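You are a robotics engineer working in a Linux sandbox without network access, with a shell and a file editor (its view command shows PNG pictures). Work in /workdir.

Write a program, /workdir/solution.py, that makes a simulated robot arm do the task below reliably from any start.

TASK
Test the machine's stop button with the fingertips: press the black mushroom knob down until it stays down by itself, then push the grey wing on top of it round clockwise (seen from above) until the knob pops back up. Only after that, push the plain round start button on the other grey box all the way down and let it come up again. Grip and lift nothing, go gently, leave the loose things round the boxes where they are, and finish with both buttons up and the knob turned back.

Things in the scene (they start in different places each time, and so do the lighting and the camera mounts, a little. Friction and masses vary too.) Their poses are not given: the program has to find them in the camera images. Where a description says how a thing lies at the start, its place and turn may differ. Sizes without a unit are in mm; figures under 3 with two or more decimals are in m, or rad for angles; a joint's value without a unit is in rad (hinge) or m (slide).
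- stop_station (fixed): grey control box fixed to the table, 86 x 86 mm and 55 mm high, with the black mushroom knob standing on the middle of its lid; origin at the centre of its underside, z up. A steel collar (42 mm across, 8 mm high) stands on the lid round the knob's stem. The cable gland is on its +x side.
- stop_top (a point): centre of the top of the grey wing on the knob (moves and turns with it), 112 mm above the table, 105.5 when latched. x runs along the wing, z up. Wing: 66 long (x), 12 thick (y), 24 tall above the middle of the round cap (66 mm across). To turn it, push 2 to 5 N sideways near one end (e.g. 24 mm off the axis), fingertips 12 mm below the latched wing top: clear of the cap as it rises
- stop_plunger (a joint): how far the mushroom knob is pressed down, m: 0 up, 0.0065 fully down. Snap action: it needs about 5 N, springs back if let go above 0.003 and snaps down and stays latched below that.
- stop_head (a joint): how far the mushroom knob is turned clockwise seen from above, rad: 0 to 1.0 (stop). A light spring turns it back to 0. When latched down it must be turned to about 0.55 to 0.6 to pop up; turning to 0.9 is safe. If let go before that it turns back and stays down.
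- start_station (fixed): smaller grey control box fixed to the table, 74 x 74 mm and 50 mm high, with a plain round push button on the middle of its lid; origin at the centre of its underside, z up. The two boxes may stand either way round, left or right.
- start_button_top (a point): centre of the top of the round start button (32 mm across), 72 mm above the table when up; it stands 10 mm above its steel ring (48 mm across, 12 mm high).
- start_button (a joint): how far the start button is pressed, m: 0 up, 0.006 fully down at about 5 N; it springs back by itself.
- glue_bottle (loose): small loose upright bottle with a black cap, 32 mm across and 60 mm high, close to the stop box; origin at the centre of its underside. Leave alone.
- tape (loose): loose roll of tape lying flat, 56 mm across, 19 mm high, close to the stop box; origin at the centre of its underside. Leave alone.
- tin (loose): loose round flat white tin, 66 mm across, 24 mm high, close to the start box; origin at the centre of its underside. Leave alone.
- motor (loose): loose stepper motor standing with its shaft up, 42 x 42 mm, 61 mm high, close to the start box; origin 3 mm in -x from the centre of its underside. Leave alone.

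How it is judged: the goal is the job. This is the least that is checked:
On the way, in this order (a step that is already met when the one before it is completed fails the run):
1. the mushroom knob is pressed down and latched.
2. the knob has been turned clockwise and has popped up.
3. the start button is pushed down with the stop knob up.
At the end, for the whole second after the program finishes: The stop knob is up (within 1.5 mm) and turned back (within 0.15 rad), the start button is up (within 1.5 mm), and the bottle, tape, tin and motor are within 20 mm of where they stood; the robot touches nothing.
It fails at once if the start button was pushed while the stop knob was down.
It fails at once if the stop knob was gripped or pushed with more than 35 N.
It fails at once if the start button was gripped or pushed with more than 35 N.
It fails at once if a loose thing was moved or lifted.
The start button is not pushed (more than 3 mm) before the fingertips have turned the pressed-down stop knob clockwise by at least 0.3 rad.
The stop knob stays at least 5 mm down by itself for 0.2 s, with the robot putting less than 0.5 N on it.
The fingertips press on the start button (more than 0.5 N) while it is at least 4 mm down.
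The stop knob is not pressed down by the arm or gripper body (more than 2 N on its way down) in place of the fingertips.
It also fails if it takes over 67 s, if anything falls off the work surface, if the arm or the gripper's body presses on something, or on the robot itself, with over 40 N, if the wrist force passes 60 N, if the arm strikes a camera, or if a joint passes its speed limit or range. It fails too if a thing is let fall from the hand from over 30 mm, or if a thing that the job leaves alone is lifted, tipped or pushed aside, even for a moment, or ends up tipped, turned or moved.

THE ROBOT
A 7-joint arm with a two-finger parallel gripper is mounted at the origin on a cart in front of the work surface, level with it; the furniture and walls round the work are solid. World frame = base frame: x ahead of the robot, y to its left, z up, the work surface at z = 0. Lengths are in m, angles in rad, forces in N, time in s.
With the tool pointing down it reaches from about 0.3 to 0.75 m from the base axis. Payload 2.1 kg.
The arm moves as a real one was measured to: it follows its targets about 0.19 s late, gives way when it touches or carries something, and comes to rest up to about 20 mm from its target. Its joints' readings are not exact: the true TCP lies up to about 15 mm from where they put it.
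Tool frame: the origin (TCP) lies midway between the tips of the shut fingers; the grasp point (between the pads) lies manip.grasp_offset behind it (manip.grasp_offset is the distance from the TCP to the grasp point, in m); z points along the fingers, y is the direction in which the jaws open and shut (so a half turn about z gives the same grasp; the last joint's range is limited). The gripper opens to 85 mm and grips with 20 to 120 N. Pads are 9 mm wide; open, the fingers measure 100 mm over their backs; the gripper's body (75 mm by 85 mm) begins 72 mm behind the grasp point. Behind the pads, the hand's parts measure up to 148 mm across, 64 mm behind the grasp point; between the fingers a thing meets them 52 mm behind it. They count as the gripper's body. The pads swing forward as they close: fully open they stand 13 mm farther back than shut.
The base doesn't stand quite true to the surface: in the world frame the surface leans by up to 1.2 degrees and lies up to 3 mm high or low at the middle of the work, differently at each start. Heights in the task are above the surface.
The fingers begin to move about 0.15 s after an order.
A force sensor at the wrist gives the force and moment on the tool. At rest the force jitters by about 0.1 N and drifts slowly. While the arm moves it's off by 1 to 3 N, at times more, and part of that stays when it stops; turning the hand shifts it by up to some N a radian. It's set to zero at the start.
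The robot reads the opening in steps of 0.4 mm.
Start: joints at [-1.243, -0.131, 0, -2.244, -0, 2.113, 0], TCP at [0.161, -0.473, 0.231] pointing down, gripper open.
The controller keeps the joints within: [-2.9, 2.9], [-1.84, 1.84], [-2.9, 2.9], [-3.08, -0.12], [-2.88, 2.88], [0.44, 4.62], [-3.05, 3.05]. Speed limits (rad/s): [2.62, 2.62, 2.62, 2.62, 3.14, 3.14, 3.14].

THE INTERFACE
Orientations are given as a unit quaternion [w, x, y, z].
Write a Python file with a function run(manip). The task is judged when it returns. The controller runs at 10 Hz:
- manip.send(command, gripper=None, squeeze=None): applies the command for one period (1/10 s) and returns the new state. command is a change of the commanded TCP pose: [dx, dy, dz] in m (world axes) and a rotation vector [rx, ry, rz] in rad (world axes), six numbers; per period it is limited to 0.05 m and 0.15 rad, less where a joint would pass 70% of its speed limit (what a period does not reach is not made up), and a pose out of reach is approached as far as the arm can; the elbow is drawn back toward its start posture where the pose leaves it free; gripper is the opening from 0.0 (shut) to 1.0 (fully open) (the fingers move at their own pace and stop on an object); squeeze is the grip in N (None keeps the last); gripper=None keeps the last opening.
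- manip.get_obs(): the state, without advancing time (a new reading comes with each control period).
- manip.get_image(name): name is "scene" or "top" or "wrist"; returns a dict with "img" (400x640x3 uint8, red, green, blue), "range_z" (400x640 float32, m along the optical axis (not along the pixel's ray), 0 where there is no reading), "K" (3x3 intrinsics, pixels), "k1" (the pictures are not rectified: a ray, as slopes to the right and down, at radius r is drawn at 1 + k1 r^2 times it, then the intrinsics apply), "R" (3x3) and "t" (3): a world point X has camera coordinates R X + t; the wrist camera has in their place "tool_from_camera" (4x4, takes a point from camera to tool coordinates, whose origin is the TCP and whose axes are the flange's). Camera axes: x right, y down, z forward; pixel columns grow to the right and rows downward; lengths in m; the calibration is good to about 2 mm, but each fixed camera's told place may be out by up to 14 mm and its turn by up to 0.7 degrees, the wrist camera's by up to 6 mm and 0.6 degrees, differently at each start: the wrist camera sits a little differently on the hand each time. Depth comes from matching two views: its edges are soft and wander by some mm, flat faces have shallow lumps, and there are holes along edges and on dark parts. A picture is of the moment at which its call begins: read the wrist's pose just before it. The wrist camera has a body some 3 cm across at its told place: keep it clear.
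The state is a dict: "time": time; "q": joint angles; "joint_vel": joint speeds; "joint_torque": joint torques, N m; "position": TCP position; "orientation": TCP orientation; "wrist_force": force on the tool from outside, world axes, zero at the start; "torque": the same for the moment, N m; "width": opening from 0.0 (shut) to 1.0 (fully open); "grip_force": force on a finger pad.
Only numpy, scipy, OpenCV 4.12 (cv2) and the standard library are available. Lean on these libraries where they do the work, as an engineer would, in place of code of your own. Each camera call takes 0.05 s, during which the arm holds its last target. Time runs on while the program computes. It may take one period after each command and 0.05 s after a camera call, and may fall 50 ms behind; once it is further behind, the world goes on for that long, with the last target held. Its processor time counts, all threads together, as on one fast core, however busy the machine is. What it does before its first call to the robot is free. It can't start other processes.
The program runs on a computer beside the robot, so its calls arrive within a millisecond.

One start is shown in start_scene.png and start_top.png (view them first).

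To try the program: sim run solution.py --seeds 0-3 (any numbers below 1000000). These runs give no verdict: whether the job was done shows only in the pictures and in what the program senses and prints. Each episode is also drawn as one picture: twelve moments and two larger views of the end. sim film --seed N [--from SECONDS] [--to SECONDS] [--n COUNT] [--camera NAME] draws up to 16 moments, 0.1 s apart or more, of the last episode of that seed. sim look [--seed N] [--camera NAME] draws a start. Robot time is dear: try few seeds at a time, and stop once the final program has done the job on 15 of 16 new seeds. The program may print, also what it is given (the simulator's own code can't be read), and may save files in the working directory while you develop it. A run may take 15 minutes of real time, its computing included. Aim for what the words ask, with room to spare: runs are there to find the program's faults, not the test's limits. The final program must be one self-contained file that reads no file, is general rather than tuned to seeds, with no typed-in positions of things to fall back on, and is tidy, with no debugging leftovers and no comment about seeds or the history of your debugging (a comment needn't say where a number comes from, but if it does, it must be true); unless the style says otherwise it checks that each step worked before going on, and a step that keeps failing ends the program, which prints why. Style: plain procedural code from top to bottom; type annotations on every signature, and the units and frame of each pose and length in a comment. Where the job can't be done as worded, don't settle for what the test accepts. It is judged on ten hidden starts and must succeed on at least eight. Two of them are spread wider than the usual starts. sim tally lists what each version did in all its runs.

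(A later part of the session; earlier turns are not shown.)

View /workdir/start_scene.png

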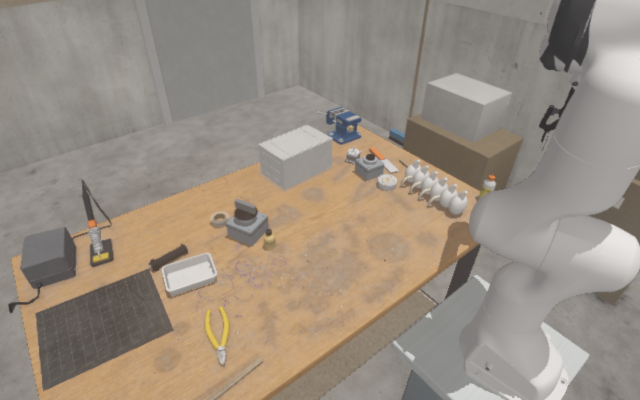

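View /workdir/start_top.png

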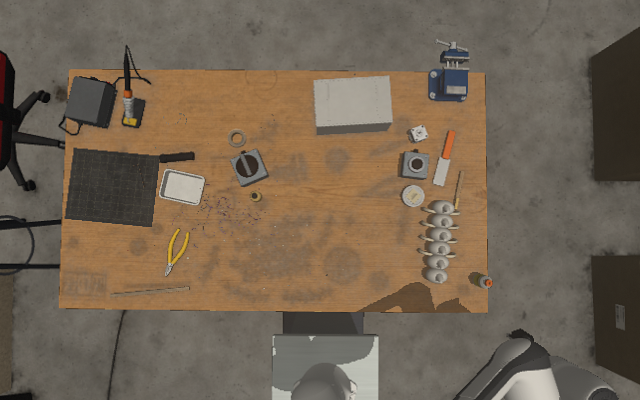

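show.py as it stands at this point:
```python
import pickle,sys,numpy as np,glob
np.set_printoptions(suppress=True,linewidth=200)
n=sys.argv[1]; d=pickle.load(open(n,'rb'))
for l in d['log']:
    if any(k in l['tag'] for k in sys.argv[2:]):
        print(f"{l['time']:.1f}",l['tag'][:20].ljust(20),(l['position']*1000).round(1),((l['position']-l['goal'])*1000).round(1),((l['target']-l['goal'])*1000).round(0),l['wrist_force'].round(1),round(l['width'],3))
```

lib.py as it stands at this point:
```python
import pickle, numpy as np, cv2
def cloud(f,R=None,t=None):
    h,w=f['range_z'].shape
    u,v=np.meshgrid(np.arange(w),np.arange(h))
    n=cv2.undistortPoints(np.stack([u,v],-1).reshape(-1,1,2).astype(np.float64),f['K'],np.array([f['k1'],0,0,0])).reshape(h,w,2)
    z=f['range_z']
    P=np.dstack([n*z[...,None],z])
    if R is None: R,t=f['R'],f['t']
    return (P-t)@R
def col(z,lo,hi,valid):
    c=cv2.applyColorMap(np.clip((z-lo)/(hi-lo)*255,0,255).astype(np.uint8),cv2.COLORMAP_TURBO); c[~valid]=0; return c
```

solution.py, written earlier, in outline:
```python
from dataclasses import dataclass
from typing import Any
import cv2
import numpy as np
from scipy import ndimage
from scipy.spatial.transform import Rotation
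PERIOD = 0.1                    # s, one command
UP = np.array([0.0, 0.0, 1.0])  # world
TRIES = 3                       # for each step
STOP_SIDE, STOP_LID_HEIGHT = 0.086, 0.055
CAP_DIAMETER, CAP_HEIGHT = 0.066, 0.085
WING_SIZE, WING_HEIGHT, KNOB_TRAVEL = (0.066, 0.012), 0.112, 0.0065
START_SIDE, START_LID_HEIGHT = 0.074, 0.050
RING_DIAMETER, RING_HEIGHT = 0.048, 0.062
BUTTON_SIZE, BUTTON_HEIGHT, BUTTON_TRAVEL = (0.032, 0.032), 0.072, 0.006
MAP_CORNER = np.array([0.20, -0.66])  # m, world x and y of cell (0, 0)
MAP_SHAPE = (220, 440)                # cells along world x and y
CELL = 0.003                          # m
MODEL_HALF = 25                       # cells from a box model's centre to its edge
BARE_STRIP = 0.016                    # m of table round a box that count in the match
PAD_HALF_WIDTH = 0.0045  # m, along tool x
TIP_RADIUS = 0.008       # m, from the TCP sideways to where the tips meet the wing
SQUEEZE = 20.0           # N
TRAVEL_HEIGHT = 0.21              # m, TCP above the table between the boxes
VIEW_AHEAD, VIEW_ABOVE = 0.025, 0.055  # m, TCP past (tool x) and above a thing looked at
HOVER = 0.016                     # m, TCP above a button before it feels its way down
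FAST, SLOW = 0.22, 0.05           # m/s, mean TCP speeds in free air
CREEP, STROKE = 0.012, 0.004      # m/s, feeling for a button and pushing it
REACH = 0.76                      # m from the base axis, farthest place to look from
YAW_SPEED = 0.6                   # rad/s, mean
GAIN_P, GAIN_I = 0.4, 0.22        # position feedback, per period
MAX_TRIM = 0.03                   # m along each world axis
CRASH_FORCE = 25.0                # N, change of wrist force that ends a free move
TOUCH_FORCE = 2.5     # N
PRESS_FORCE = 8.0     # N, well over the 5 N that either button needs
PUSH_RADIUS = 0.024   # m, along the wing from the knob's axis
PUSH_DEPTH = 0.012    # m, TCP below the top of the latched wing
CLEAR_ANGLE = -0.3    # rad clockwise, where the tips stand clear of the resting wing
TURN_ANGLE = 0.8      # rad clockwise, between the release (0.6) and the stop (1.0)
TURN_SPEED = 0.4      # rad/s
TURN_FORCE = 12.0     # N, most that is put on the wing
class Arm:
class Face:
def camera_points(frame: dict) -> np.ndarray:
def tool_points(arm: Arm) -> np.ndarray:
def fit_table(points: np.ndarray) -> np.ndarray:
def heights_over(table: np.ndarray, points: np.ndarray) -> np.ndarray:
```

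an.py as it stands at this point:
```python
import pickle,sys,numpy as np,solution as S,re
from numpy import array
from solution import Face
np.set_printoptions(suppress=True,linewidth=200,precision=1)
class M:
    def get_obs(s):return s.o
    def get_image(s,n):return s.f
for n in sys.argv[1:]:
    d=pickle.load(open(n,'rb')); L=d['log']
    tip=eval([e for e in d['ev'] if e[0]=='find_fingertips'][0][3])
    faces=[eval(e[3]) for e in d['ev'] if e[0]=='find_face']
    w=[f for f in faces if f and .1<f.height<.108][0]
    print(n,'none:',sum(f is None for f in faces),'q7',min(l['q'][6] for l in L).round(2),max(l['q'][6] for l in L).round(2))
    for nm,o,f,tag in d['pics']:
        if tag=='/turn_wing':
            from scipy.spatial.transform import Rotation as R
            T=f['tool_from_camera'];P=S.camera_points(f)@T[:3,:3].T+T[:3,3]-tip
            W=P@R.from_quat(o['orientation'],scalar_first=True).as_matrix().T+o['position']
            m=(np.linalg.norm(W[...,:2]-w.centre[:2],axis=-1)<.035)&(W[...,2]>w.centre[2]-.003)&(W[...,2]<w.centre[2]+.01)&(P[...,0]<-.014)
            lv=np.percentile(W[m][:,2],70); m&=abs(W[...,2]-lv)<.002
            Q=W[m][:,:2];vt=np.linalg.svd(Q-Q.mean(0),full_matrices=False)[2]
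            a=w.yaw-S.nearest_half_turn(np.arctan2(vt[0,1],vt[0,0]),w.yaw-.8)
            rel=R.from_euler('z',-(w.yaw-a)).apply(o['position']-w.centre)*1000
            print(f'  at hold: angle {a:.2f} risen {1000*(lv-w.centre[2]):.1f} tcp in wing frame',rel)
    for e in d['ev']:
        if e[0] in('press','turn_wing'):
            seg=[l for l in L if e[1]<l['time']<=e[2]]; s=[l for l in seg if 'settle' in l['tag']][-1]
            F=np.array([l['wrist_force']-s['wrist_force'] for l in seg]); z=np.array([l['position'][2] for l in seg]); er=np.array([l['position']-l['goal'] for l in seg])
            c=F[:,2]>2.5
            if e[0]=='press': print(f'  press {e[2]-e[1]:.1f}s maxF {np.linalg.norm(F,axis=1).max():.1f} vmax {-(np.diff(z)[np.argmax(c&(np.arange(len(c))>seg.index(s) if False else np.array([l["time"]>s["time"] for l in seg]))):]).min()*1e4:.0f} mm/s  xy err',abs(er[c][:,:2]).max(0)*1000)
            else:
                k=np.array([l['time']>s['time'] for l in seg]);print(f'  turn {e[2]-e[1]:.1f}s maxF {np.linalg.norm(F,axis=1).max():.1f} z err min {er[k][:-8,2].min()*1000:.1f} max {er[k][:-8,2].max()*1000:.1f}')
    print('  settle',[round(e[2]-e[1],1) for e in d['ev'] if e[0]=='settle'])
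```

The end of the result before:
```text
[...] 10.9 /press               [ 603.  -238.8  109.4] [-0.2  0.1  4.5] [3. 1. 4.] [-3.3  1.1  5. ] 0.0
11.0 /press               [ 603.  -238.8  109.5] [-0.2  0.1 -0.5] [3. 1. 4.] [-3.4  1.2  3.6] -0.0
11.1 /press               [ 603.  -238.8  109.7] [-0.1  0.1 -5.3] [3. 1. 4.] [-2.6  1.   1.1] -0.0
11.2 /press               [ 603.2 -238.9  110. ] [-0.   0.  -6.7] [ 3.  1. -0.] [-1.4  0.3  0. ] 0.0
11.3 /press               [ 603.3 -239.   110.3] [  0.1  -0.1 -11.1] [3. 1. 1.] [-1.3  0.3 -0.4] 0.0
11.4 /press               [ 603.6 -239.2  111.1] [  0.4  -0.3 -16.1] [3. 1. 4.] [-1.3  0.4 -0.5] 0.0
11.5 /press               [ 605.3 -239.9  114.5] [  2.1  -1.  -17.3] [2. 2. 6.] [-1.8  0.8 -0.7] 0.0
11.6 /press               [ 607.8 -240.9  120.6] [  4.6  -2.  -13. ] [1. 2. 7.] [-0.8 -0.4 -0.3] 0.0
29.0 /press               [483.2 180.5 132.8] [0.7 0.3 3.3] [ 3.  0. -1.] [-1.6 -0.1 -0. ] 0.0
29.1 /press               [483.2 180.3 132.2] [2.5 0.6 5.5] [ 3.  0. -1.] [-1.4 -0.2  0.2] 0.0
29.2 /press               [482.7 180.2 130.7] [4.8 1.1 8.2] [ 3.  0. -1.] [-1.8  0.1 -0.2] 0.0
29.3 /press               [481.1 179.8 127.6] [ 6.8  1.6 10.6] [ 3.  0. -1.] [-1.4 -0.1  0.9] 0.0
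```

```bash
cd /workdir; python3 show.py d/r7432026076.pkl turn | sed -n 30,100p;  python3 show.py d/r7432026076.pkl press | awk '$1>31 && $1<37'; python3 show.py d/r7422916871.pkl turn | sed -n 34,90p; python3 -c "
import pickle,cv2,numpy as np
from lib import col
ims=[]
for n in 'r7426278684 r7422916871 r7432026076'.split():
    f=[p for p in pickle.load(open(f'd/{n}.pkl','rb'))['pics'] if p[3]=='/turn_wing'][-1][2]
    ims.append(np.vstack([np.clip(f['img'][110:330,190:400,::-1]*1.7,0,255).astype(np.uint8),col(f['range_z'],.14,.22,f['range_z']>0)[110:330,190:400]]))
cv2.imwrite('m.png',cv2.resize(np.hstack(ims),None,fx=3,fy=3))"
```

View /workdir/m.png

```text
17.5 /turn_wing/settle    [624.5 188.3 103.9] [2.4 1.  2.2] [2. 6. 1.] [ 1.9 -0.7  0. ] 0.0
17.6 /turn_wing/settle    [624.  188.2 102.9] [1.9 0.9 1.2] [1. 6. 0.] [ 2.  -1.4  0.1] 0.0
17.7 /turn_wing/settle    [623.7 188.1 102.4] [1.6 0.8 0.7] [1. 6. 0.] [ 2.3 -0.9  0.2] 0.0
17.8 /turn_wing           [623.5 188.1 102. ] [1.4 0.8 0.3] [1. 6. 0.] [ 2.1 -1.3  0.4] 0.0
17.9 /turn_wing           [623.4 188.1 101.7] [1.2 0.7 0. ] [1. 5. 0.] [ 2.1 -0.9  0.3] 0.0
18.0 /turn_wing           [623.3 188.1 101.5] [ 1.1  0.7 -0.2] [0. 5. 0.] [ 2.1 -1.2  0.4] 0.0
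18.1 /turn_wing           [623.2 188.1 101.4] [ 1.1  0.7 -0.3] [0. 5. 0.] [ 2.2 -1.1  0.3] 0.0
18.3 /turn_wing           [623.1 188.  101.2] [ 0.2  1.5 -0.4] [0. 5. 1.] [ 2.  -1.2  0.1] 0.0
18.4 /turn_wing           [623.1 188.  101.2] [-0.5  2.4 -0.5] [-0.  5.  1.] [ 2.1 -1.3  0.2] 0.0
18.5 /turn_wing           [623.1 188.  101.2] [-1.1  3.3 -0.5] [-0.  5.  1.] [ 2.1 -1.1  0.2] 0.0
18.6 /turn_wing           [623.1 187.9 101.2] [-1.7  4.1 -0.5] [-0.  4.  1.] [ 1.8 -1.2  0.1] 0.0
18.7 /turn_wing           [623.3 187.3 101.2] [-2.1  4.4 -0.5] [0. 4. 1.] [ 1.7 -0.9  0.1] 0.0
18.8 /turn_wing           [623.7 186.1 101.2] [-2.3  4.1 -0.5] [0. 3. 1.] [ 1.9 -1.2 -0.1] 0.0
18.9 /turn_wing           [624.1 184.5 101.2] [-2.4  3.6 -0.5] [1. 3. 1.] [ 1.8 -1.6  0.5] 0.0
19.0 /turn_wing           [624.6 183.  101.2] [-2.4  3.1 -0.5] [1. 3. 1.] [ 1.9 -1.3  0.3] 0.0
19.1 /turn_wing           [624.9 182.  101.2] [-2.5  3.1 -0.5] [1. 3. 1.] [ 1.6 -0.7  0.2] -0.0
19.2 /turn_wing           [625.  181.5 101.2] [-2.8  3.6 -0.5] [2. 3. 2.] [ 1.7 -0.6  0.1] -0.0
19.3 /turn_wing           [625.2 180.9 101.2] [-2.9  4.1 -0.5] [2. 2. 2.] [ 1.5 -0.5 -0.1] -0.0
19.4 /turn_wing           [625.5 180.  101.2] [-3.   4.2 -0.5] [3. 2. 2.] [ 1.3 -0.4  0.3] -0.0
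19.5 /turn_wing           [625.8 178.7 101.2] [-2.9  4.1 -0.5] [3. 1. 2.] [ 1.3 -0.2 -0. ] -0.0
19.6 /turn_wing           [626.  178.  101.2] [-2.9  4.4 -0.5] [4. 1. 2.] [0.9 0.5 0.6] -0.0
19.7 /turn_wing           [626.1 177.7 101.2] [-3.   5.2 -0.5] [4. 1. 2.] [1.1 0.8 0.7] -0.0
19.8 /turn_wing           [626.2 177.3 101.2] [-3.   5.9 -0.5] [ 5. -0.  2.] [0.6 1.1 0.4] -0.0
19.9 /turn_wing           [626.3 176.8 101.2] [-2.9  6.5 -0.5] [ 5. -1.  2.] [0.6 1.6 0.6] -0.0
20.0 /turn_wing           [626.5 176.2 101.2] [-2.8  7.  -0.5] [ 6. -2.  2.] [0.5 2.  1.2] -0.0
20.1 /turn_wing           [626.8 175.2 101.2] [-2.5  7.1 -0.5] [ 7. -3.  2.] [0.5 2.2 1.4] -0.0
20.2 /turn_wing           [627.3 173.7 101.3] [-2.   6.8 -0.4] [ 7. -4.  3.] [1.  2.2 1.6] -0.0
20.3 /turn_wing           [628.  171.6 101.3] [-1.2  5.7 -0.3] [ 7. -5.  3.] [0.9 2.  1.4] -0.0
20.4 /turn_wing           [628.7 169.1 101.4] [-0.3  4.4 -0.3] [ 7. -5.  3.] [1.5 1.5 0.8] -0.0
20.5 /turn_wing           [629.5 167.  101.4] [ 0.6  3.4 -0.3] [ 7. -5.  3.] [1.  2.1 1. ] -0.0
20.6 /turn_wing           [630.  165.6 101.5] [ 1.4  3.  -0.2] [ 7. -5.  3.] [1.6 1.3 0.8] -0.0
20.7 /turn_wing           [630.4 164.5 101.5] [ 2.1  3.  -0.2] [ 6. -5.  3.] [1.3 1.3 0.8] -0.0
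20.8 /turn_wing           [630.8 163.5 101.5] [ 2.7  3.1 -0.2] [ 6. -5.  3.] [1.6 1.3 0.6] -0.0
20.9 /turn_wing           [631.1 162.4 101.5] [ 3.4  3.1 -0.1] [ 5. -5.  3.] [1.6 1.1 0.7] -0.0
21.0 /turn_wing           [631.5 161.2 101.6] [ 4.   2.4 -0.1] [ 4. -5.  3.] [1.7 0.8 0.3] -0.0
21.1 /turn_wing           [631.8 160.  101.6] [ 4.3  1.2 -0.1] [ 3. -5.  3.] [1.7 0.9 0.6] -0.0
21.2 /turn_wing           [632.  159.2 101.6] [ 4.5  0.3 -0.1] [ 2. -5.  3.] [1.5 0.9 0.6] -0.0
21.3 /turn_wing           [632.1 158.9 101.6] [ 4.6  0.1 -0.1] [ 1. -5.  3.] [1.6 0.6 0.8] -0.0
21.4 /turn_wing           [632.1 158.9 101.5] [ 4.6  0.1 -0.2] [ 0. -5.  3.] [1.7 0.4 1.3] -0.0
21.5 /turn_wing           [632.2 158.9 101.4] [ 4.6  0.1 -0.3] [-1. -5.  3.] [2.1 0.3 1.5] -0.0
21.6 /turn_wing           [632.  158.9 101.5] [ 4.5  0.  -0.2] [-2. -5.  3.] [1.9 0.2 1.1] -0.0
21.7 /turn_wing           [631.8 158.8 101.5] [ 4.3 -0.  -0.2] [-3. -5.  3.] [2.7 0.2 1.1] -0.0
21.8 /turn_wing           [631.5 158.5 101.6] [ 4.  -0.3 -0.1] [-4. -5.  3.] [3.  0.  0.9] -0.0
21.9 /turn_wing           [631.3 158.3 101.7] [ 3.3 -2.1  0.1] [-5. -5.  3.] [ 3.  -0.1  1.3] -0.0
22.0 /turn_wing           [631.3 158.3 102. ] [ 2.8 -3.7  0.3] [-5. -5.  3.] [ 3.5 -0.   1.5] -0.0
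22.1 /turn_wing           [631.4 158.3 102.6] [ 2.5 -5.3  0.9] [-6. -5.  3.] [2.8 0.1 0.7] -0.0
22.2 /turn_wing           [631.2 158.3 102.5] [ 2.  -7.   0.8] [-7. -4.  3.] [ 3.7 -0.3  1.2] -0.0
22.3 /turn_wing           [631.2 158.6 102.5] [ 1.9 -8.3  0.8] [-7. -3.  2.] [ 4.  -0.9  1.2] -0.0
22.4 /turn_wing           [631.1 159.6 102.5] [ 1.8 -8.9  0.8] [-8. -1.  2.] [ 4.3 -0.9  0.4] -0.0
22.5 /turn_wing           [630.6 161.6 102.4] [ 1.3 -8.7  0.7] [-8.  0.  2.] [ 4.2 -0.9 -0.1] -0.0
22.6 /turn_wing           [629.7 164.5 102.3] [ 0.6 -7.4  0.6] [-8.  1.  2.] [ 4.  -0.8  0.7] -0.0
22.7 /turn_wing           [628.8 167.8 102.3] [-0.1 -5.8  0.6] [-8.  1.  2.] [ 3.4 -0.8  0.6] -0.0
22.8 /turn_wing           [627.9 170.7 102.2] [-0.6 -4.5  0.5] [-7.  1.  2.] [ 2.1 -0.9  0.3] -0.0
22.9 /turn_wing           [627.  172.7 101.8] [-1.2 -4.1  0.1] [-7.  0.  2.] [ 3.  -1.3  0. ] -0.0
23.0 /turn_wing           [626.4 173.9 101.6] [-1.2 -4.5 -0.1] [-6.  0.  2.] [ 2.9 -0.6  0.2] -0.0
23.1 /turn_wing           [626.2 174.7 101.6] [-0.8 -5.2 -0.1] [-5.  1.  2.] [ 2.7 -0.8 -0.1] -0.0
23.2 /turn_wing           [625.9 175.7 101.6] [-0.3 -5.7 -0.1] [-5.  1.  2.] [ 2.7 -0.8  0.4] -0.0
23.3 /turn_wing           [625.5 177.2 101.6] [ 0.1 -5.7 -0.1] [-4.  2.  2.] [ 2.4 -0.9 -0.1] -0.0
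23.4 /turn_wing           [624.9 179.2 101.6] [ 0.4 -5.1 -0.1] [-4.  2.  2.] [ 2.6 -1.1  0.1] -0.0
23.5 /turn_wing           [624.3 181.5 101.6] [ 0.7 -4.2 -0.1] [-4.  2.  2.] [ 1.9 -1.1 -0.1] -0.0
23.6 /turn_wing           [623.7 183.5 101.6] [ 1.2 -3.4 -0.1] [-4.  2.  2.] [ 1.9 -1.2  0.1] -0.0
23.7 /turn_wing           [623.1 185.  101.5] [ 0.6 -1.9 -1.9] [-3.  2.  2.] [ 2.1 -1.5  0.2] 0.0
23.8 /turn_wing           [622.8 185.8 101.4] [ 0.3 -1.1 -6.8] [-3.  2.  2.] [ 2.  -1.4  0.3] 0.0
23.9 /turn_wing           [622.8 185.9 101.6] [  0.3  -1.  -13.5] [-4.  2.  2.] [ 1.9 -1.8 -0.4] 0.0
24.0 /turn_wing           [623.5 186.1 103.5] [  1.   -0.8 -19.3] [-4.  3.  3.] [ 2.4 -0.6 -0.4] 0.0
24.1 /turn_wing           [625.1 186.7 108.4] [  2.6  -0.3 -21.3] [-4.  3.  4.] [ 2.7 -0.7  0. ] 0.0
24.2 /turn_wing           [625.9 187.  115.6] [  3.4   0.1 -18.9] [-5.  3.  5.] [ 2.1 -0.7 -0.3] 0.0
24.3 /turn_wing           [625.3 187.1 123.8] [  2.8   0.2 -12.4] [-7.  3.  6.] [ 2.6 -1.1 -0.4] 0.0
31.1 /press               [ 689.  -215.   116.8] [15.3 -5.  12.1] [ 4. -2.  2.] [ 3.  -0.9 -0.3] 0.0
31.2 /press               [ 686.4 -214.3  108.1] [16.1 -5.5  8.8] [ 2. -1.  4.] [ 2.4 -1.4  1.1] 0.0
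31.3 /press               [ 683.  -213.3   99.6] [15.4 -5.3  4.7] [ 0. -0.  6.] [ 2.3 -2.1  0.2] 0.0
31.4 /press               [ 678.9 -211.8   93.7] [13.1 -4.4  1.6] [-2.  0.  9.] [ 1.6 -1.4 -0.8] 0.0
31.5 /press               [ 674.7 -210.3   91.3] [ 9.5 -3.1  0.1] [-3.  1. 11.] [ 2.5 -1.  -0.7] 0.0
31.6 /press/settle        [ 671.  -208.9   92. ] [ 5.8 -1.7  0.8] [-4.  1. 11.] [ 2.2 -1.7 -0.8] 0.0
31.7 /press/settle        [ 668.3 -207.9   94.3] [ 3.1 -0.7  3.1] [-4.  1. 10.] [ 1.6 -0.7  0.9] 0.0
31.8 /press/settle        [ 666.5 -207.4   96.1] [ 1.3 -0.1  5. ] [-4.  1.  7.] [ 2.2 -1.4 -0.1] 0.0
31.9 /press/settle        [ 665.4 -207.1   96.2] [0.2 0.2 5. ] [-4.  1.  5.] [ 2.5 -1.5 -0.1] 0.0
32.0 /press/settle        [ 664.6 -207.    94.5] [-0.6  0.3  3.3] [-4.  0.  4.] [ 2.5 -1.8 -0.2] 0.0
32.1 /press/settle        [ 663.7 -206.8   92.7] [-1.5  0.5  1.6] [-3.  0.  4.] [ 2.3 -1.7 -0.2] 0.0
32.2 /press/settle        [ 663.2 -206.6   91.9] [-2.   0.6  0.8] [-2.  0.  5.] [ 2.2 -1.6 -0.4] 0.0
32.3 /press/settle        [ 663.2 -206.6   91.9] [-2.   0.7  0.7] [-2. -0.  5.] [ 2.3 -1.7 -0.2] 0.0
32.4 /press/settle        [ 663.3 -206.5   91.9] [-1.9  0.8  0.7] [-1. -0.  5.] [ 2.3 -1.6 -0.3] 0.0
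32.5 /press/settle        [ 663.3 -206.5   91.9] [-1.9  0.8  0.7] [-1. -0.  4.] [ 2.3 -1.4 -0.4] 0.0
32.6 /press/settle        [ 663.3 -206.5   91.9] [-1.9  0.8  0.7] [-1. -1.  4.] [ 2.2 -1.5 -0.2] 0.0
32.7 /press/settle        [ 663.2 -206.5   91.9] [-2.   0.7  0.7] [-0. -1.  4.] [ 2.4 -1.4 -0.3] 0.0
32.8 /press/settle        [ 663.2 -206.6   91.8] [-2.   0.7  0.7] [ 0. -1.  4.] [ 2.3 -1.4 -0.1] 0.0
32.9 /press/settle        [ 663.2 -206.6   91.8] [-2.   0.6  0.7] [ 1. -1.  4.] [ 2.2 -1.5 -0.1] 0.0
33.0 /press/settle        [ 663.2 -206.6   91.8] [-2.   0.6  0.7] [ 1. -1.  4.] [ 2.2 -1.4 -0.1] 0.0
33.1 /press/settle        [ 663.2 -206.6   91.8] [-2.   0.7  0.7] [ 2. -1.  3.] [ 2.2 -1.4 -0.2] 0.0
33.2 /press/settle        [ 663.2 -206.5   91.8] [-2.   0.7  0.7] [ 2. -1.  3.] [ 2.2 -1.3 -0.1] 0.0
33.3 /press/settle        [ 663.2 -206.5   91.8] [-2.   0.7  0.7] [ 3. -2.  3.] [ 2.2 -1.5 -0.1] 0.0
33.4 /press/settle        [ 663.2 -206.5   91.8] [-2.   0.7  0.7] [ 3. -2.  3.] [ 2.1 -1.5 -0.2] 0.0
33.5 /press/settle        [ 663.2 -206.6   91.8] [-2.   0.7  0.7] [ 3. -2.  3.] [ 2.2 -1.4 -0.2] 0.0
33.6 /press/settle        [ 663.2 -206.6   91.8] [-2.   0.7  0.7] [ 4. -2.  3.] [ 2.2 -1.4 -0.2] 0.0
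33.7 /press/settle        [ 663.2 -206.6   91.8] [-2.   0.7  0.7] [ 4. -2.  3.] [ 2.3 -1.4 -0.2] 0.0
33.8 /press/settle        [ 663.2 -206.6   91.8] [-2.   0.7  0.7] [ 5. -2.  2.] [ 2.3 -1.4 -0.3] 0.0
33.9 /press/settle        [ 663.2 -206.6   91.8] [-2.   0.7  0.6] [ 5. -2.  2.] [ 2.3 -1.4 -0.2] 0.0
34.0 /press/settle        [ 663.2 -206.6   91.8] [-2.   0.7  0.6] [ 6. -3.  2.] [ 2.2 -1.5 -0.1] 0.0
34.1 /press               [ 663.2 -206.6   91.8] [-2.   0.7  0.7] [ 6. -3.  2.] [ 2.3 -1.5 -0.3] 0.0
34.2 /press               [ 663.3 -206.6   91.8] [-2.   0.7  0.7] [ 6. -3.  2.] [ 2.3 -1.7 -0.2] 0.0
34.3 /press               [ 663.4 -206.6   92. ] [-1.8  0.6  0.9] [ 7. -3.  2.] [ 2.4 -1.6 -0.3] 0.0
34.4 /press               [ 663.7 -206.7   92.2] [-1.5  0.5  2.3] [ 7. -3.  2.] [ 2.2 -1.6 -0.2] 0.0
34.5 /press               [ 663.9 -206.8   92.2] [-1.3  0.5  3.5] [ 7. -3.  2.] [ 2.1 -1.5 -0.2] 0.0
34.6 /press               [ 664.  -206.8   91.6] [-1.2  0.4  4.1] [ 8. -3.  2.] [ 2.6 -1.5  0.4] 0.0
34.7 /press               [ 663.9 -206.8   90.6] [-1.3  0.4  4.2] [ 8. -3.  2.] [ 2.4 -1.5 -0.2] 0.0
34.8 /press               [ 664.  -206.9   89.2] [-1.2  0.4  4.1] [ 8. -4.  2.] [ 2.  -1.3 -0.4] 0.0
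34.9 /press               [ 664.2 -207.    87.8] [-1.   0.3  3.9] [ 8. -4.  2.] [ 2.4 -1.9 -0.4] 0.0
35.0 /press               [ 664.5 -207.1   86.5] [-0.7  0.2  3.8] [ 9. -4.  2.] [ 2.7 -2.  -0.2] 0.0
35.1 /press               [ 664.7 -207.1   85.3] [-0.5  0.1  3.7] [ 9. -4.  2.] [ 2.5 -1.5  0.1] 0.0
35.2 /press               [ 664.9 -207.2   84. ] [-0.3  0.1  3.7] [ 9. -4.  2.] [ 2.3 -1.4  0.2] 0.0
35.3 /press               [ 665.  -207.2   82.9] [-0.2  0.   3.7] [ 9. -4.  2.] [ 2.4 -1.5 -0.3] 0.0
35.4 /press               [ 665.1 -207.3   81.8] [-0.1 -0.   3.8] [ 9. -4.  2.] [ 1.8 -1.6  1.1] -0.0
35.5 /press               [ 665.1 -207.3   81.6] [-0.1 -0.   4.9] [ 9. -4.  2.] [ 1.8 -1.4  1.5] -0.0
35.6 /press               [ 665.1 -207.3   81.6] [-0.1 -0.   6. ] [ 9. -4.  2.] [ 1.9 -1.1  1.4] -0.0
35.7 /press               [ 665.1 -207.3   81.2] [-0.1 -0.   6.9] [ 9. -4.  2.] [ 1.8 -1.1  1.7] -0.0
35.8 /press               [ 665.1 -207.3   80.6] [-0.1 -0.   7.4] [ 9. -4.  2.] [ 1.9 -0.8  2.1] -0.0
35.9 /press               [ 665.1 -207.3   79.8] [-0.1 -0.   7.9] [ 9. -4.  2.] [ 1.5 -1.5  2.3] -0.0
36.0 /press               [ 665.1 -207.3   79.2] [-0.1 -0.   7.6] [ 9. -4.  2.] [ 1.4 -1.5  2.8] -0.0
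36.1 /press               [ 665.1 -207.3   78.8] [-0.1 -0.   7.6] [ 9. -4.  2.] [ 1.4 -1.   3.1] -0.0
36.2 /press               [ 665.1 -207.3   78.6] [-0.1 -0.   7.9] [ 9. -4.  2.] [ 1.4 -1.   3.3] -0.0
36.3 /press               [ 665.1 -207.3   78.6] [-0.1 -0.   8.2] [ 9. -4.  2.] [ 1.4 -0.9  3.3] -0.0
36.4 /press               [ 665.1 -207.3   78.4] [-0.1 -0.   8.5] [ 9. -4.  2.] [ 1.3 -0.8  3.6] -0.0
36.5 /press               [ 665.1 -207.3   78.2] [-0.1 -0.   8.6] [ 9. -4.  2.] [ 1.3 -0.8  3.7] -0.0
36.6 /press               [ 665.1 -207.3   78. ] [-0.1 -0.   8.8] [ 9. -3.  2.] [ 1.2 -0.9  3.6] -0.0
36.7 /press               [ 665.1 -207.3   77.8] [-0.1 -0.   9. ] [ 9. -3.  2.] [ 1.1 -1.1  3.8] -0.0
36.8 /press               [ 665.1 -207.3   77.6] [-0.1 -0.   9.2] [ 9. -3.  2.] [ 1.3 -0.9  3.7] -0.0
36.9 /press               [ 665.1 -207.3   77.4] [-0.1 -0.   9.4] [ 9. -3.  2.] [ 1.1 -0.9  3.6] -0.0
16.5 /turn_wing           [ 618.8 -215.5   98.4] [0.1 0.1 1. ] [ 3.  2. -1.] [-1.2  0.1 -0.1] 0.0
16.6 /turn_wing           [ 618.7 -215.4   98.1] [0.  0.1 0.7] [ 3.  2. -1.] [-1.3  0.2 -0.1] 0.0
16.7 /turn_wing           [ 618.7 -215.5   97.9] [-0.9  0.7  0.5] [ 3.  2. -1.] [-1.2  0.1 -0.2] 0.0
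16.8 /turn_wing           [ 618.6 -215.6   97.7] [-1.8  1.3  0.3] [ 3.  2. -1.] [-1.2  0.3 -0.3] 0.0
16.9 /turn_wing           [ 618.6 -215.8   97.5] [-2.7  1.7  0.1] [ 3.  2. -1.] [-1.3  0.4 -0.4] 0.0
17.0 /turn_wing           [ 618.5 -216.1   97.3] [-3.7  2.2 -0.2] [ 3.  2. -1.] [-1.4  0.3 -0.1] 0.0
17.1 /turn_wing           [ 618.3 -216.4   97. ] [-4.6  2.6 -0.4] [ 4.  2. -1.] [-1.1  0.6  0.1] 0.0
17.2 /turn_wing           [ 618.2 -216.8   96.8] [-5.5  3.1 -0.6] [ 5.  2. -1.] [-0.9  0.6 -0.3] 0.0
17.3 /turn_wing           [ 618.3 -217.2   96.7] [-6.2  3.5 -0.8] [ 6.  1. -0.] [-1.1  0.3 -0.7] 0.0
17.4 /turn_wing           [ 619.4 -218.    96.8] [-5.8  3.6 -0.6] [ 8.  1. -0.] [-1.3  0.1 -0.3] 0.0
17.5 /turn_wing           [ 621.2 -219.    97. ] [-4.6  3.5 -0.4] [ 8.  0. -0.] [-1.5  0.8 -0.6] -0.0
17.6 /turn_wing           [ 623.1 -219.8   96.9] [-3.3  3.6 -0.5] [ 8.  0. -0.] [-1.9  1.  -0.3] -0.0
17.7 /turn_wing           [ 624.9 -220.7   96.6] [-2.1  3.6 -0.8] [ 8. -0.  0.] [-1.2  0.9  0.5] -0.0
17.8 /turn_wing           [ 626.3 -221.5   96.3] [-1.3  3.8 -1.1] [ 8. -0.  0.] [-2.   1.9  0.2] -0.0
17.9 /turn_wing           [ 627.1 -221.9   96.1] [-1.   4.4 -1.3] [ 8. -1.  1.] [-2.6  1.9  0. ] -0.0
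18.0 /turn_wing           [ 627.5 -222.3   96.1] [-1.1  5.  -1.3] [ 8. -1.  1.] [-2.6  2.1  0.2] -0.0
18.1 /turn_wing           [ 627.8 -222.8   96.1] [-1.2  5.5 -1.3] [ 8. -2.  1.] [-3.2  2.6  0.4] -0.0
18.2 /turn_wing           [ 628.  -223.3   96.2] [-1.3  6.  -1.2] [ 8. -3.  2.] [-2.8  2.5  0.4] -0.0
18.3 /turn_wing           [ 628.6 -224.3   96.4] [-1.1  6.1 -1.1] [ 8. -4.  2.] [-2.7  3.1  0.5] -0.0
18.4 /turn_wing           [ 629.5 -225.7   96.6] [-0.5  5.8 -0.8] [ 8. -5.  2.] [-3.   2.9  0.7] -0.0
18.5 /turn_wing           [ 630.6 -227.4   96.9] [ 0.3  5.1 -0.6] [ 8. -5.  2.] [-2.5  3.2  0.5] -0.0
18.6 /turn_wing           [ 631.7 -229.3   97.1] [ 1.2  4.3 -0.3] [ 7. -6.  2.] [-2.2  2.7  0. ] -0.0
18.7 /turn_wing           [ 632.4 -230.5   97.2] [ 1.7  4.2 -0.2] [ 6. -6.  2.] [-2.7  3.6  0.4] -0.0
18.8 /turn_wing           [ 632.6 -231.2   97.3] [ 1.8  4.6 -0.1] [ 6. -6.  2.] [-2.5  3.5  0.5] -0.0
18.9 /turn_wing           [ 632.7 -232.    97.6] [1.8 4.9 0.1] [ 5. -6.  2.] [-2.3  3.9  0.6] -0.0
19.0 /turn_wing           [ 632.7 -233.1   97.9] [1.7 4.9 0.5] [ 5. -7.  2.] [-2.5  4.   1.5] -0.0
19.1 /turn_wing           [ 632.7 -234.6   98.4] [1.7 4.6 0.9] [ 4. -7.  2.] [-1.8  3.3  0.8] -0.0
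19.2 /turn_wing           [ 632.8 -236.5   98.8] [1.9 3.8 1.3] [ 4. -8.  1.] [-1.9  2.3  0.9] -0.0
19.3 /turn_wing           [ 633.  -238.8   99.1] [2.2 2.5 1.7] [ 4. -8.  1.] [-0.9  2.   2.1] -0.0
19.4 /turn_wing           [ 633.  -240.8   99.1] [2.2 1.1 1.6] [ 3. -7.  0.] [-0.9  2.1  1.4] -0.0
19.5 /turn_wing           [ 632.8 -241.9   98.8] [2.  0.  1.3] [ 3. -6.  0.] [-0.6  2.3  1.4] -0.0
19.6 /turn_wing           [ 632.7 -242.1   98.7] [ 1.9 -0.2  1.3] [ 2. -6. -0.] [-0.7  2.6  1.5] -0.0
19.7 /turn_wing           [ 632.7 -242.1   98.7] [ 2.  -0.2  1.3] [ 2. -6. -0.] [-0.7  2.6  1.6] -0.0
19.8 /turn_wing           [ 632.7 -242.1   98.7] [ 1.9 -0.2  1.3] [ 1. -6. -1.] [-0.6  2.3  1.6] -0.0
19.9 /turn_wing           [ 632.7 -242.1   98.7] [ 1.9 -0.2  1.3] [ 1. -6. -1.] [-0.7  2.5  1.5] -0.0
20.0 /turn_wing           [ 632.7 -242.1   98.7] [ 1.9 -0.2  1.3] [ 1. -6. -1.] [-0.8  2.6  1.7] -0.0
20.1 /turn_wing           [ 632.7 -242.1   98.7] [ 1.9 -0.2  1.2] [ 0. -6. -1.] [-0.7  2.6  1.8] -0.0
20.2 /turn_wing           [ 632.7 -242.1   98.7] [ 1.9 -0.2  1.2] [-0. -6. -2.] [-0.7  2.6  1.9] -0.0
20.3 /turn_wing           [ 632.7 -242.1   98.7] [ 1.8 -1.9  1.2] [-1. -6. -2.] [-0.8  2.6  1.9] -0.0
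20.4 /turn_wing           [ 632.7 -242.1   98.6] [ 1.7 -3.5  1.2] [-1. -6. -2.] [-0.7  2.5  1.9] -0.0
20.5 /turn_wing           [ 632.7 -242.1   98.6] [ 1.8 -5.2  1.2] [-2. -6. -2.] [-0.7  2.6  1.9] -0.0
20.6 /turn_wing           [ 632.7 -242.1   98.6] [ 1.9 -6.8  1.2] [-2. -6. -3.] [-0.7  2.6  1.8] -0.0
20.7 /turn_wing           [ 632.7 -242.    98.6] [ 2.1 -8.3  1.1] [-2. -4. -3.] [-0.9  1.9  1.8] -0.0
20.8 /turn_wing           [ 632.8 -241.2   98.5] [ 2.7 -9.3  1.1] [-3. -3. -3.] [0.2 1.4 2.4] -0.0
20.9 /turn_wing           [ 633.2 -239.7   98.3] [ 3.5 -9.3  0.9] [-3. -1. -3.] [1.4 1.1 2.3] -0.0
21.0 /turn_wing           [ 633.3 -237.3   97.6] [ 4.2 -8.5  0.2] [-4. -0. -4.] [0.9 1.4 1.1] -0.0
21.1 /turn_wing           [ 632.6 -234.3   96. ] [ 4.1 -7.  -1.4] [-5.  1. -3.] [1.4 1.6 1.4] -0.0
21.2 /turn_wing           [ 632.  -231.5   94.4] [ 4.1 -5.8 -3. ] [-5.  1. -2.] [1.3 1.6 3.1] -0.0
21.3 /turn_wing           [ 632.  -230.    94.5] [ 4.9 -5.7 -2.9] [-6.  1. -1.] [1.1 0.9 1.9] -0.0
21.4 /turn_wing           [ 631.2 -229.    94.6] [ 5.  -6.1 -2.8] [-7.  1. -0.] [0.9 1.2 1.4] -0.0
21.5 /turn_wing           [ 629.7 -227.9   94.6] [ 4.6 -6.4 -2.8] [-7.  2.  0.] [0.4 0.8 1.1] -0.0
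21.6 /turn_wing           [ 627.8 -226.4   94.6] [ 3.7 -6.1 -2.8] [-8.  3.  1.] [0.4 0.7 1.2] -0.0
21.7 /turn_wing           [ 625.6 -224.4   94.7] [ 2.6 -5.4 -2.7] [-7.  3.  1.] [0.5 1.  1.5] -0.0
21.8 /turn_wing           [ 623.4 -222.3   94.8] [ 1.6 -4.4 -2.6] [-7.  3.  2.] [-0.1  0.4  0.9] -0.0
21.9 /turn_wing           [ 621.3 -220.4   95. ] [ 0.8 -3.6 -2.5] [-6.  3.  2.] [-0.7  0.9  0.8] -0.0
22.0 /turn_wing           [ 619.5 -219.    95. ] [ 0.4 -3.1 -2.4] [-5.  3.  3.] [-0.7  0.9 -0.4] -0.0
22.1 /turn_wing           [ 618.  -218.    95.1] [-1.1 -2.2 -4. ] [-4.  3.  3.] [-0.8  0.2 -0.4] -0.0
```

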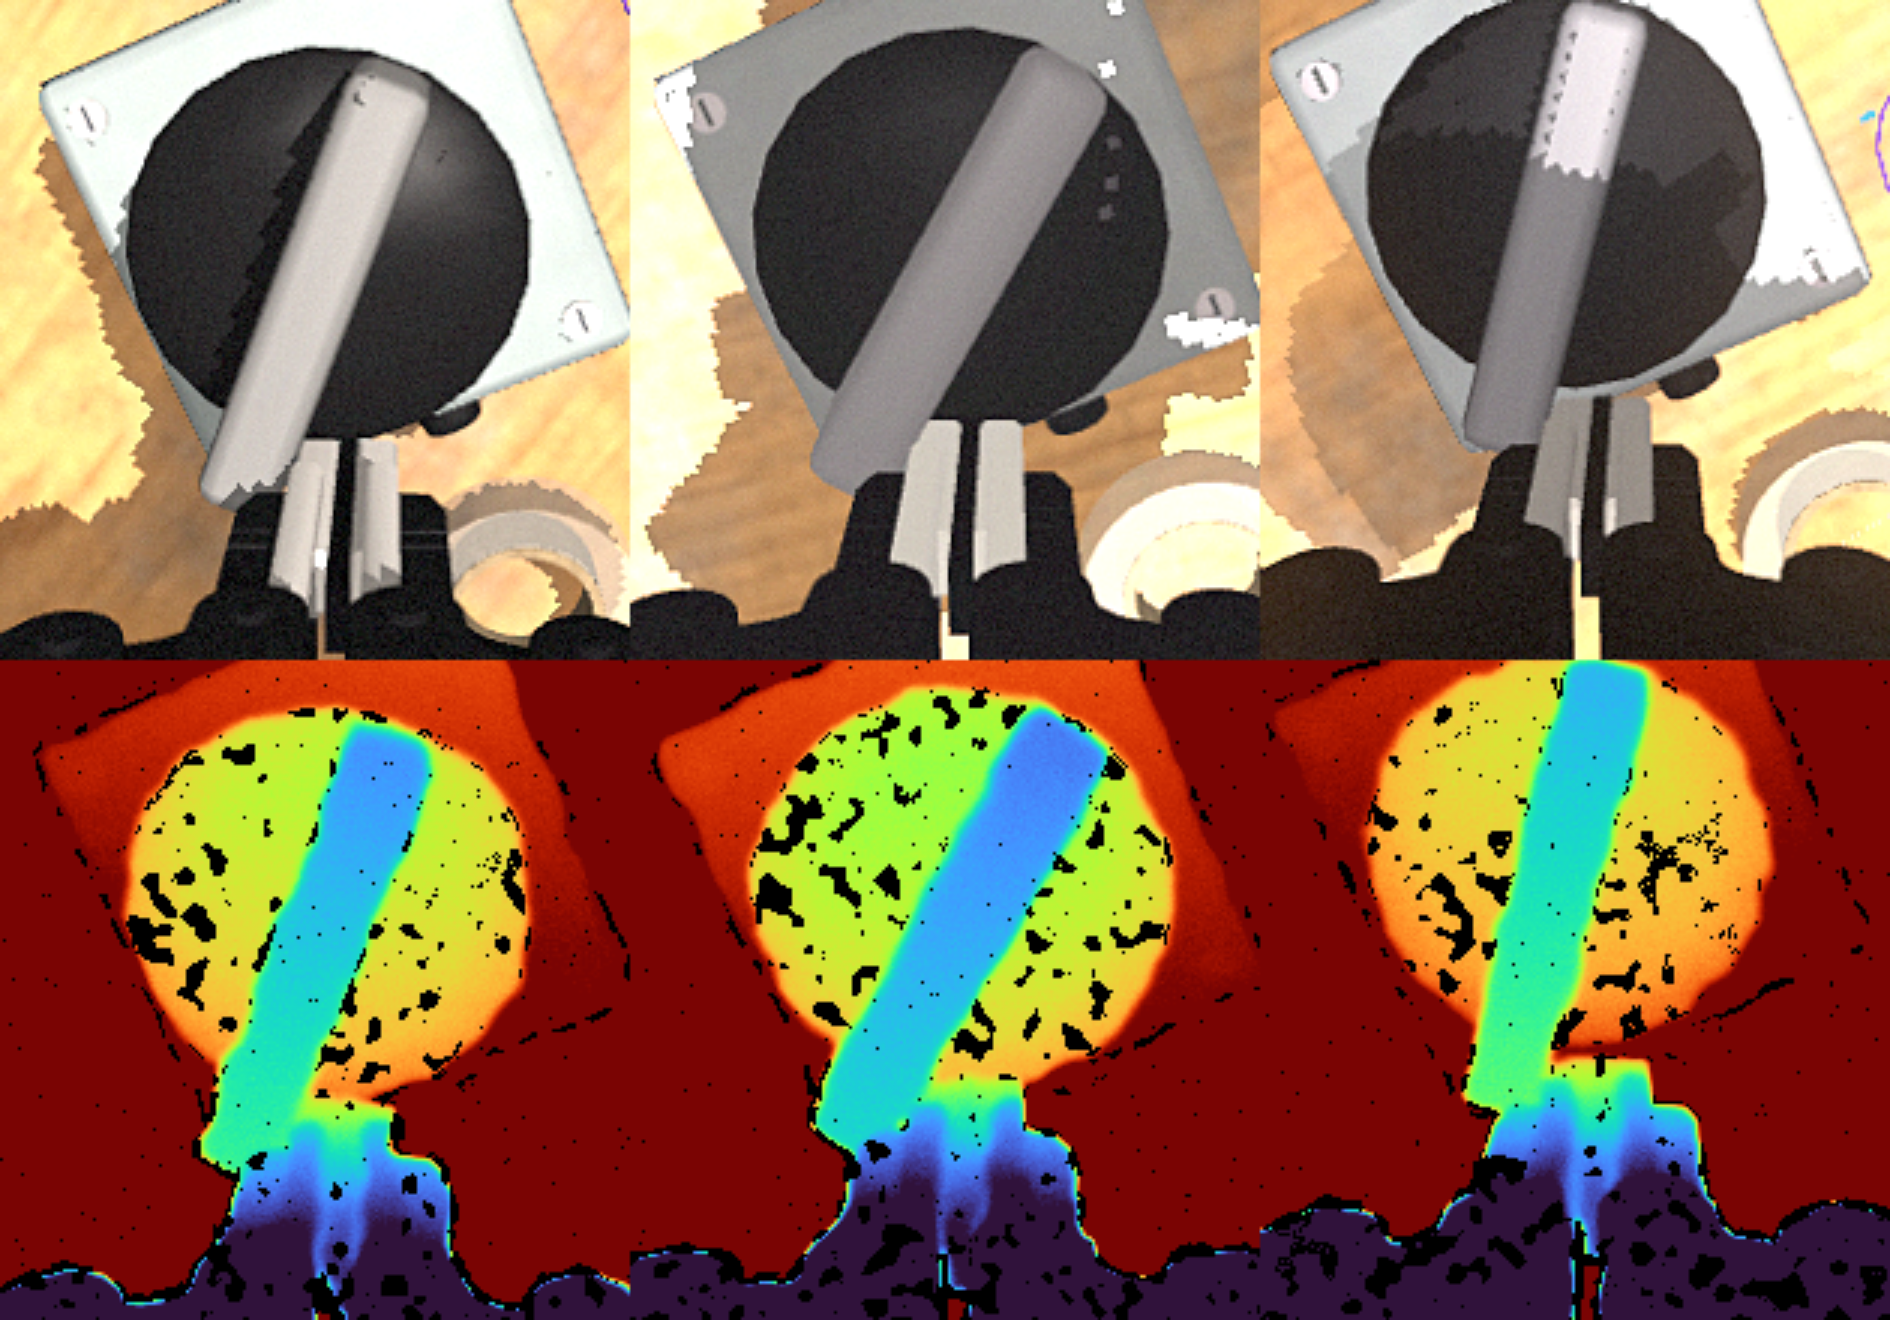

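```bash
cd /workdir; cat > a3.py <<'E'
import pickle,sys,numpy as np,solution as S,cv2
from numpy import array
from solution import Face
from scipy.spatial.transform import Rotation as R
np.set_printoptions(suppress=True,linewidth=200,precision=1)
for n in sys.argv[1:]:
    d=pickle.load(open(n,'rb'))
    tip=eval([e for e in d['ev'] if e[0]=='find_fingertips'][0][3])
    w=[f for f in [eval(e[3]) for e in d['ev'] if e[0]=='find_face'] if f and .1<f.height<.108][0]
    print(n,tip*1000)
    for nm,o,f,tag in d['pics'][1:]:
        T=f['tool_from_camera'];P=S.camera_points(f)@T[:3,:3].T+T[:3,3]-tip
        Rw=R.from_quat(o['orientation'],scalar_first=True)
        W=P@Rw.as_matrix().T+o['position']
        if np.linalg.norm(o['position'][:2]-w.centre[:2])>.08: continue
        h=W[...,2]-w.centre[2]+.1055
        r=np.linalg.norm(W[...,:2]-w.centre[:2],axis=-1)
        lid=(abs(h-.055)<.003)&(r<.07)
        lid=cv2.morphologyEx(lid.astype(np.uint8),cv2.MORPH_OPEN,np.ones((3,3)))>0
        Q=R.from_euler('z',-w.yaw).apply(W[lid]-w.centre)*1000
        # fingertip silhouette
        g=f['img'].astype(float).mean(2)
        print(f"  {o['time']:.1f} {tag:28s} lid x lo {np.percentile(Q[:,0],.5):.1f} y {np.percentile(Q[:,1],[.5,99.5])}",'F',o['wrist_force'],'tip',np.median(P[(abs(P-[0,0,-.011])<[.018,.009,.005]).all(-1)],0)*1000, 'rpy',np.degrees(Rw.as_euler('xyz')))
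E
python3 a3.py d/r7426278684.pkl d/r7422916871.pkl d/r7432026076.pkl
```

```text
d/r7426278684.pkl [ 4.9 -0.5  0. ]
  4.4 /find_fingertips             lid x lo -36.8 y [-40.2  41.9] F [-0.1  0.2  0. ] tip [ -4.3   0.8 -10.9] rpy [-179.5   -0.7  -51.7]
  4.4 /find_fingertips             lid x lo -36.8 y [-40.9  41.6] F [-0.1  0.3  0.2] tip [ -4.5   0.7 -10.5] rpy [-179.6   -0.7  -51.7]
  4.5 /find_fingertips             lid x lo -37.1 y [-40.8  41.8] F [0.1 0.8 0.4] tip [ -4.8   0.5 -11. ] rpy [-179.6   -0.7  -51.7]
  4.5 /look/find_face              lid x lo -37.1 y [-40.6  41.6] F [-0.2  0.8  0.5] tip [ -4.6  -0.5 -11.7] rpy [-179.6   -0.8  -51.7]
  5.7 /look/find_face              lid x lo -38.4 y [-40.3  41.3] F [-0.   0.4  0.1] tip [ -4.5   0.9 -11.1] rpy [178.6  -0.2 -53.1]
  14.4 /look/find_face              lid x lo -39.4 y [-40.  42.] F [ 0.3  0.3 -0.1] tip [ -4.4   0.5 -10.7] rpy [-179.8   -1.3  -53.5]
  18.2 /turn_wing                   lid x lo -41.1 y [-38.9  43.6] F [0.5 0.4 0.1] tip [ -4.7   1.3 -11.3] rpy [178.7  -0.2 -51.7]
  21.7 /turn_wing                   lid x lo -41.3 y [-39.3  42.2] F [1.7 1.5 1.9] tip [ -6.2   4.9 -13.2] rpy [179.3  -0.4 -53.5]
  25.6 /look/find_face              lid x lo -39.4 y [-40.   41.7] F [0.1 0.3 0.2] tip [ -4.5   0.6 -10.5] rpy [-179.9   -0.8  -53.6]
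d/r7422916871.pkl [0.8 0.3 0. ]
  3.5 /find_fingertips             lid x lo -39.2 y [-44.6  37. ] F [-1.2  0.3 -0.1] tip [ -4.6  -0.2 -11.3] rpy [179.5  -0.6 -13.3]
  3.5 /find_fingertips             lid x lo -39.1 y [-44.9  36.7] F [-1.3  0.3 -0.2] tip [ -4.6   0.2 -10.7] rpy [179.5  -0.6 -13.4]
  3.6 /find_fingertips             lid x lo -39.3 y [-44.8  36.9] F [-1.5  0.2 -0.2] tip [ -4.4   0.  -11.2] rpy [179.5  -0.6 -13.4]
  3.6 /look/find_face              lid x lo -39.2 y [-44.6  36.8] F [-1.1  0.1 -0.4] tip [ -4.8   0.2 -10.8] rpy [179.4  -0.6 -13.4]
  4.8 /look/find_face              lid x lo -38.6 y [-43.5  38.6] F [-1.3  0.2 -0.1] tip [ -4.6   0.2 -10.9] rpy [179.7   1.2 -14.4]
  13.0 /look/find_face              lid x lo -39.0 y [-43.3  39. ] F [-1.   0.3 -0.3] tip [ -4.6   0.5 -11.4] rpy [179.4  -0.7 -14.9]
  20.1 /turn_wing                   lid x lo -39.1 y [-40.9  41.7] F [-0.7  2.6  1.8] tip [ -4.7   1.2 -10.9] rpy [179.7  -0.4 -15. ]
  23.8 /look/find_face              lid x lo -39.2 y [-43.   39.5] F [-0.9  0.9 -0.2] tip [ -4.6  -0.6 -10.9] rpy [179.4  -0.8 -15.1]
d/r7432026076.pkl [-0.2  1.1  0. ]
  4.3 /find_fingertips             lid x lo -39.4 y [-43.4  39.4] F [ 2.3 -1.6 -0.3] tip [ -4.6  -0.2 -11.8] rpy [-179.5   -0.6  -21.7]
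  4.4 /find_fingertips             lid x lo -38.8 y [-43.4  39.2] F [ 2.2 -1.4  0. ] tip [ -4.5  -0.1 -12. ] rpy [-179.6   -0.7  -21.7]
  4.4 /find_fingertips             lid x lo -38.8 y [-43.1  39. ] F [ 2.4 -1.5  0. ] tip [ -4.8  -0.4 -12. ] rpy [-179.7   -0.8  -21.7]
  4.5 /look/find_face              lid x lo -38.9 y [-43.   38.9] F [ 2.1 -1.2 -0.2] tip [ -4.7  -0.8 -11.5] rpy [-179.7   -0.8  -21.6]
  5.7 /look/find_face              lid x lo -40.2 y [-43.4  38.3] F [ 2.1 -1.3  0.4] tip [ -4.7   0.  -11.8] rpy [179.    0.1 -27.7]
  14.5 /look/find_face              lid x lo -40.6 y [-43.1  38.9] F [ 1.8 -1.4  0.4] tip [ -4.5  -0.4 -12.2] rpy [179.8  -1.3 -29.2]
  18.1 /turn_wing                   lid x lo -42.0 y [-41.6  42.8] F [ 2.2 -1.1  0.3] tip [ -4.9  -0.2 -11.9] rpy [178.8   0.4 -27.5]
  21.7 /turn_wing                   lid x lo -42.3 y [-41.7  41. ] F [2.7 0.2 1.1] tip [ -6.7   5.  -10.7] rpy [179.2   0.3 -29.3]
  25.6 /look/find_face              lid x lo -41.1 y [-42.7  39.2] F [ 1.9 -1.4 -0.1] tip [ -4.8   0.1 -12.5] rpy [179.9  -0.7 -29.4]
```

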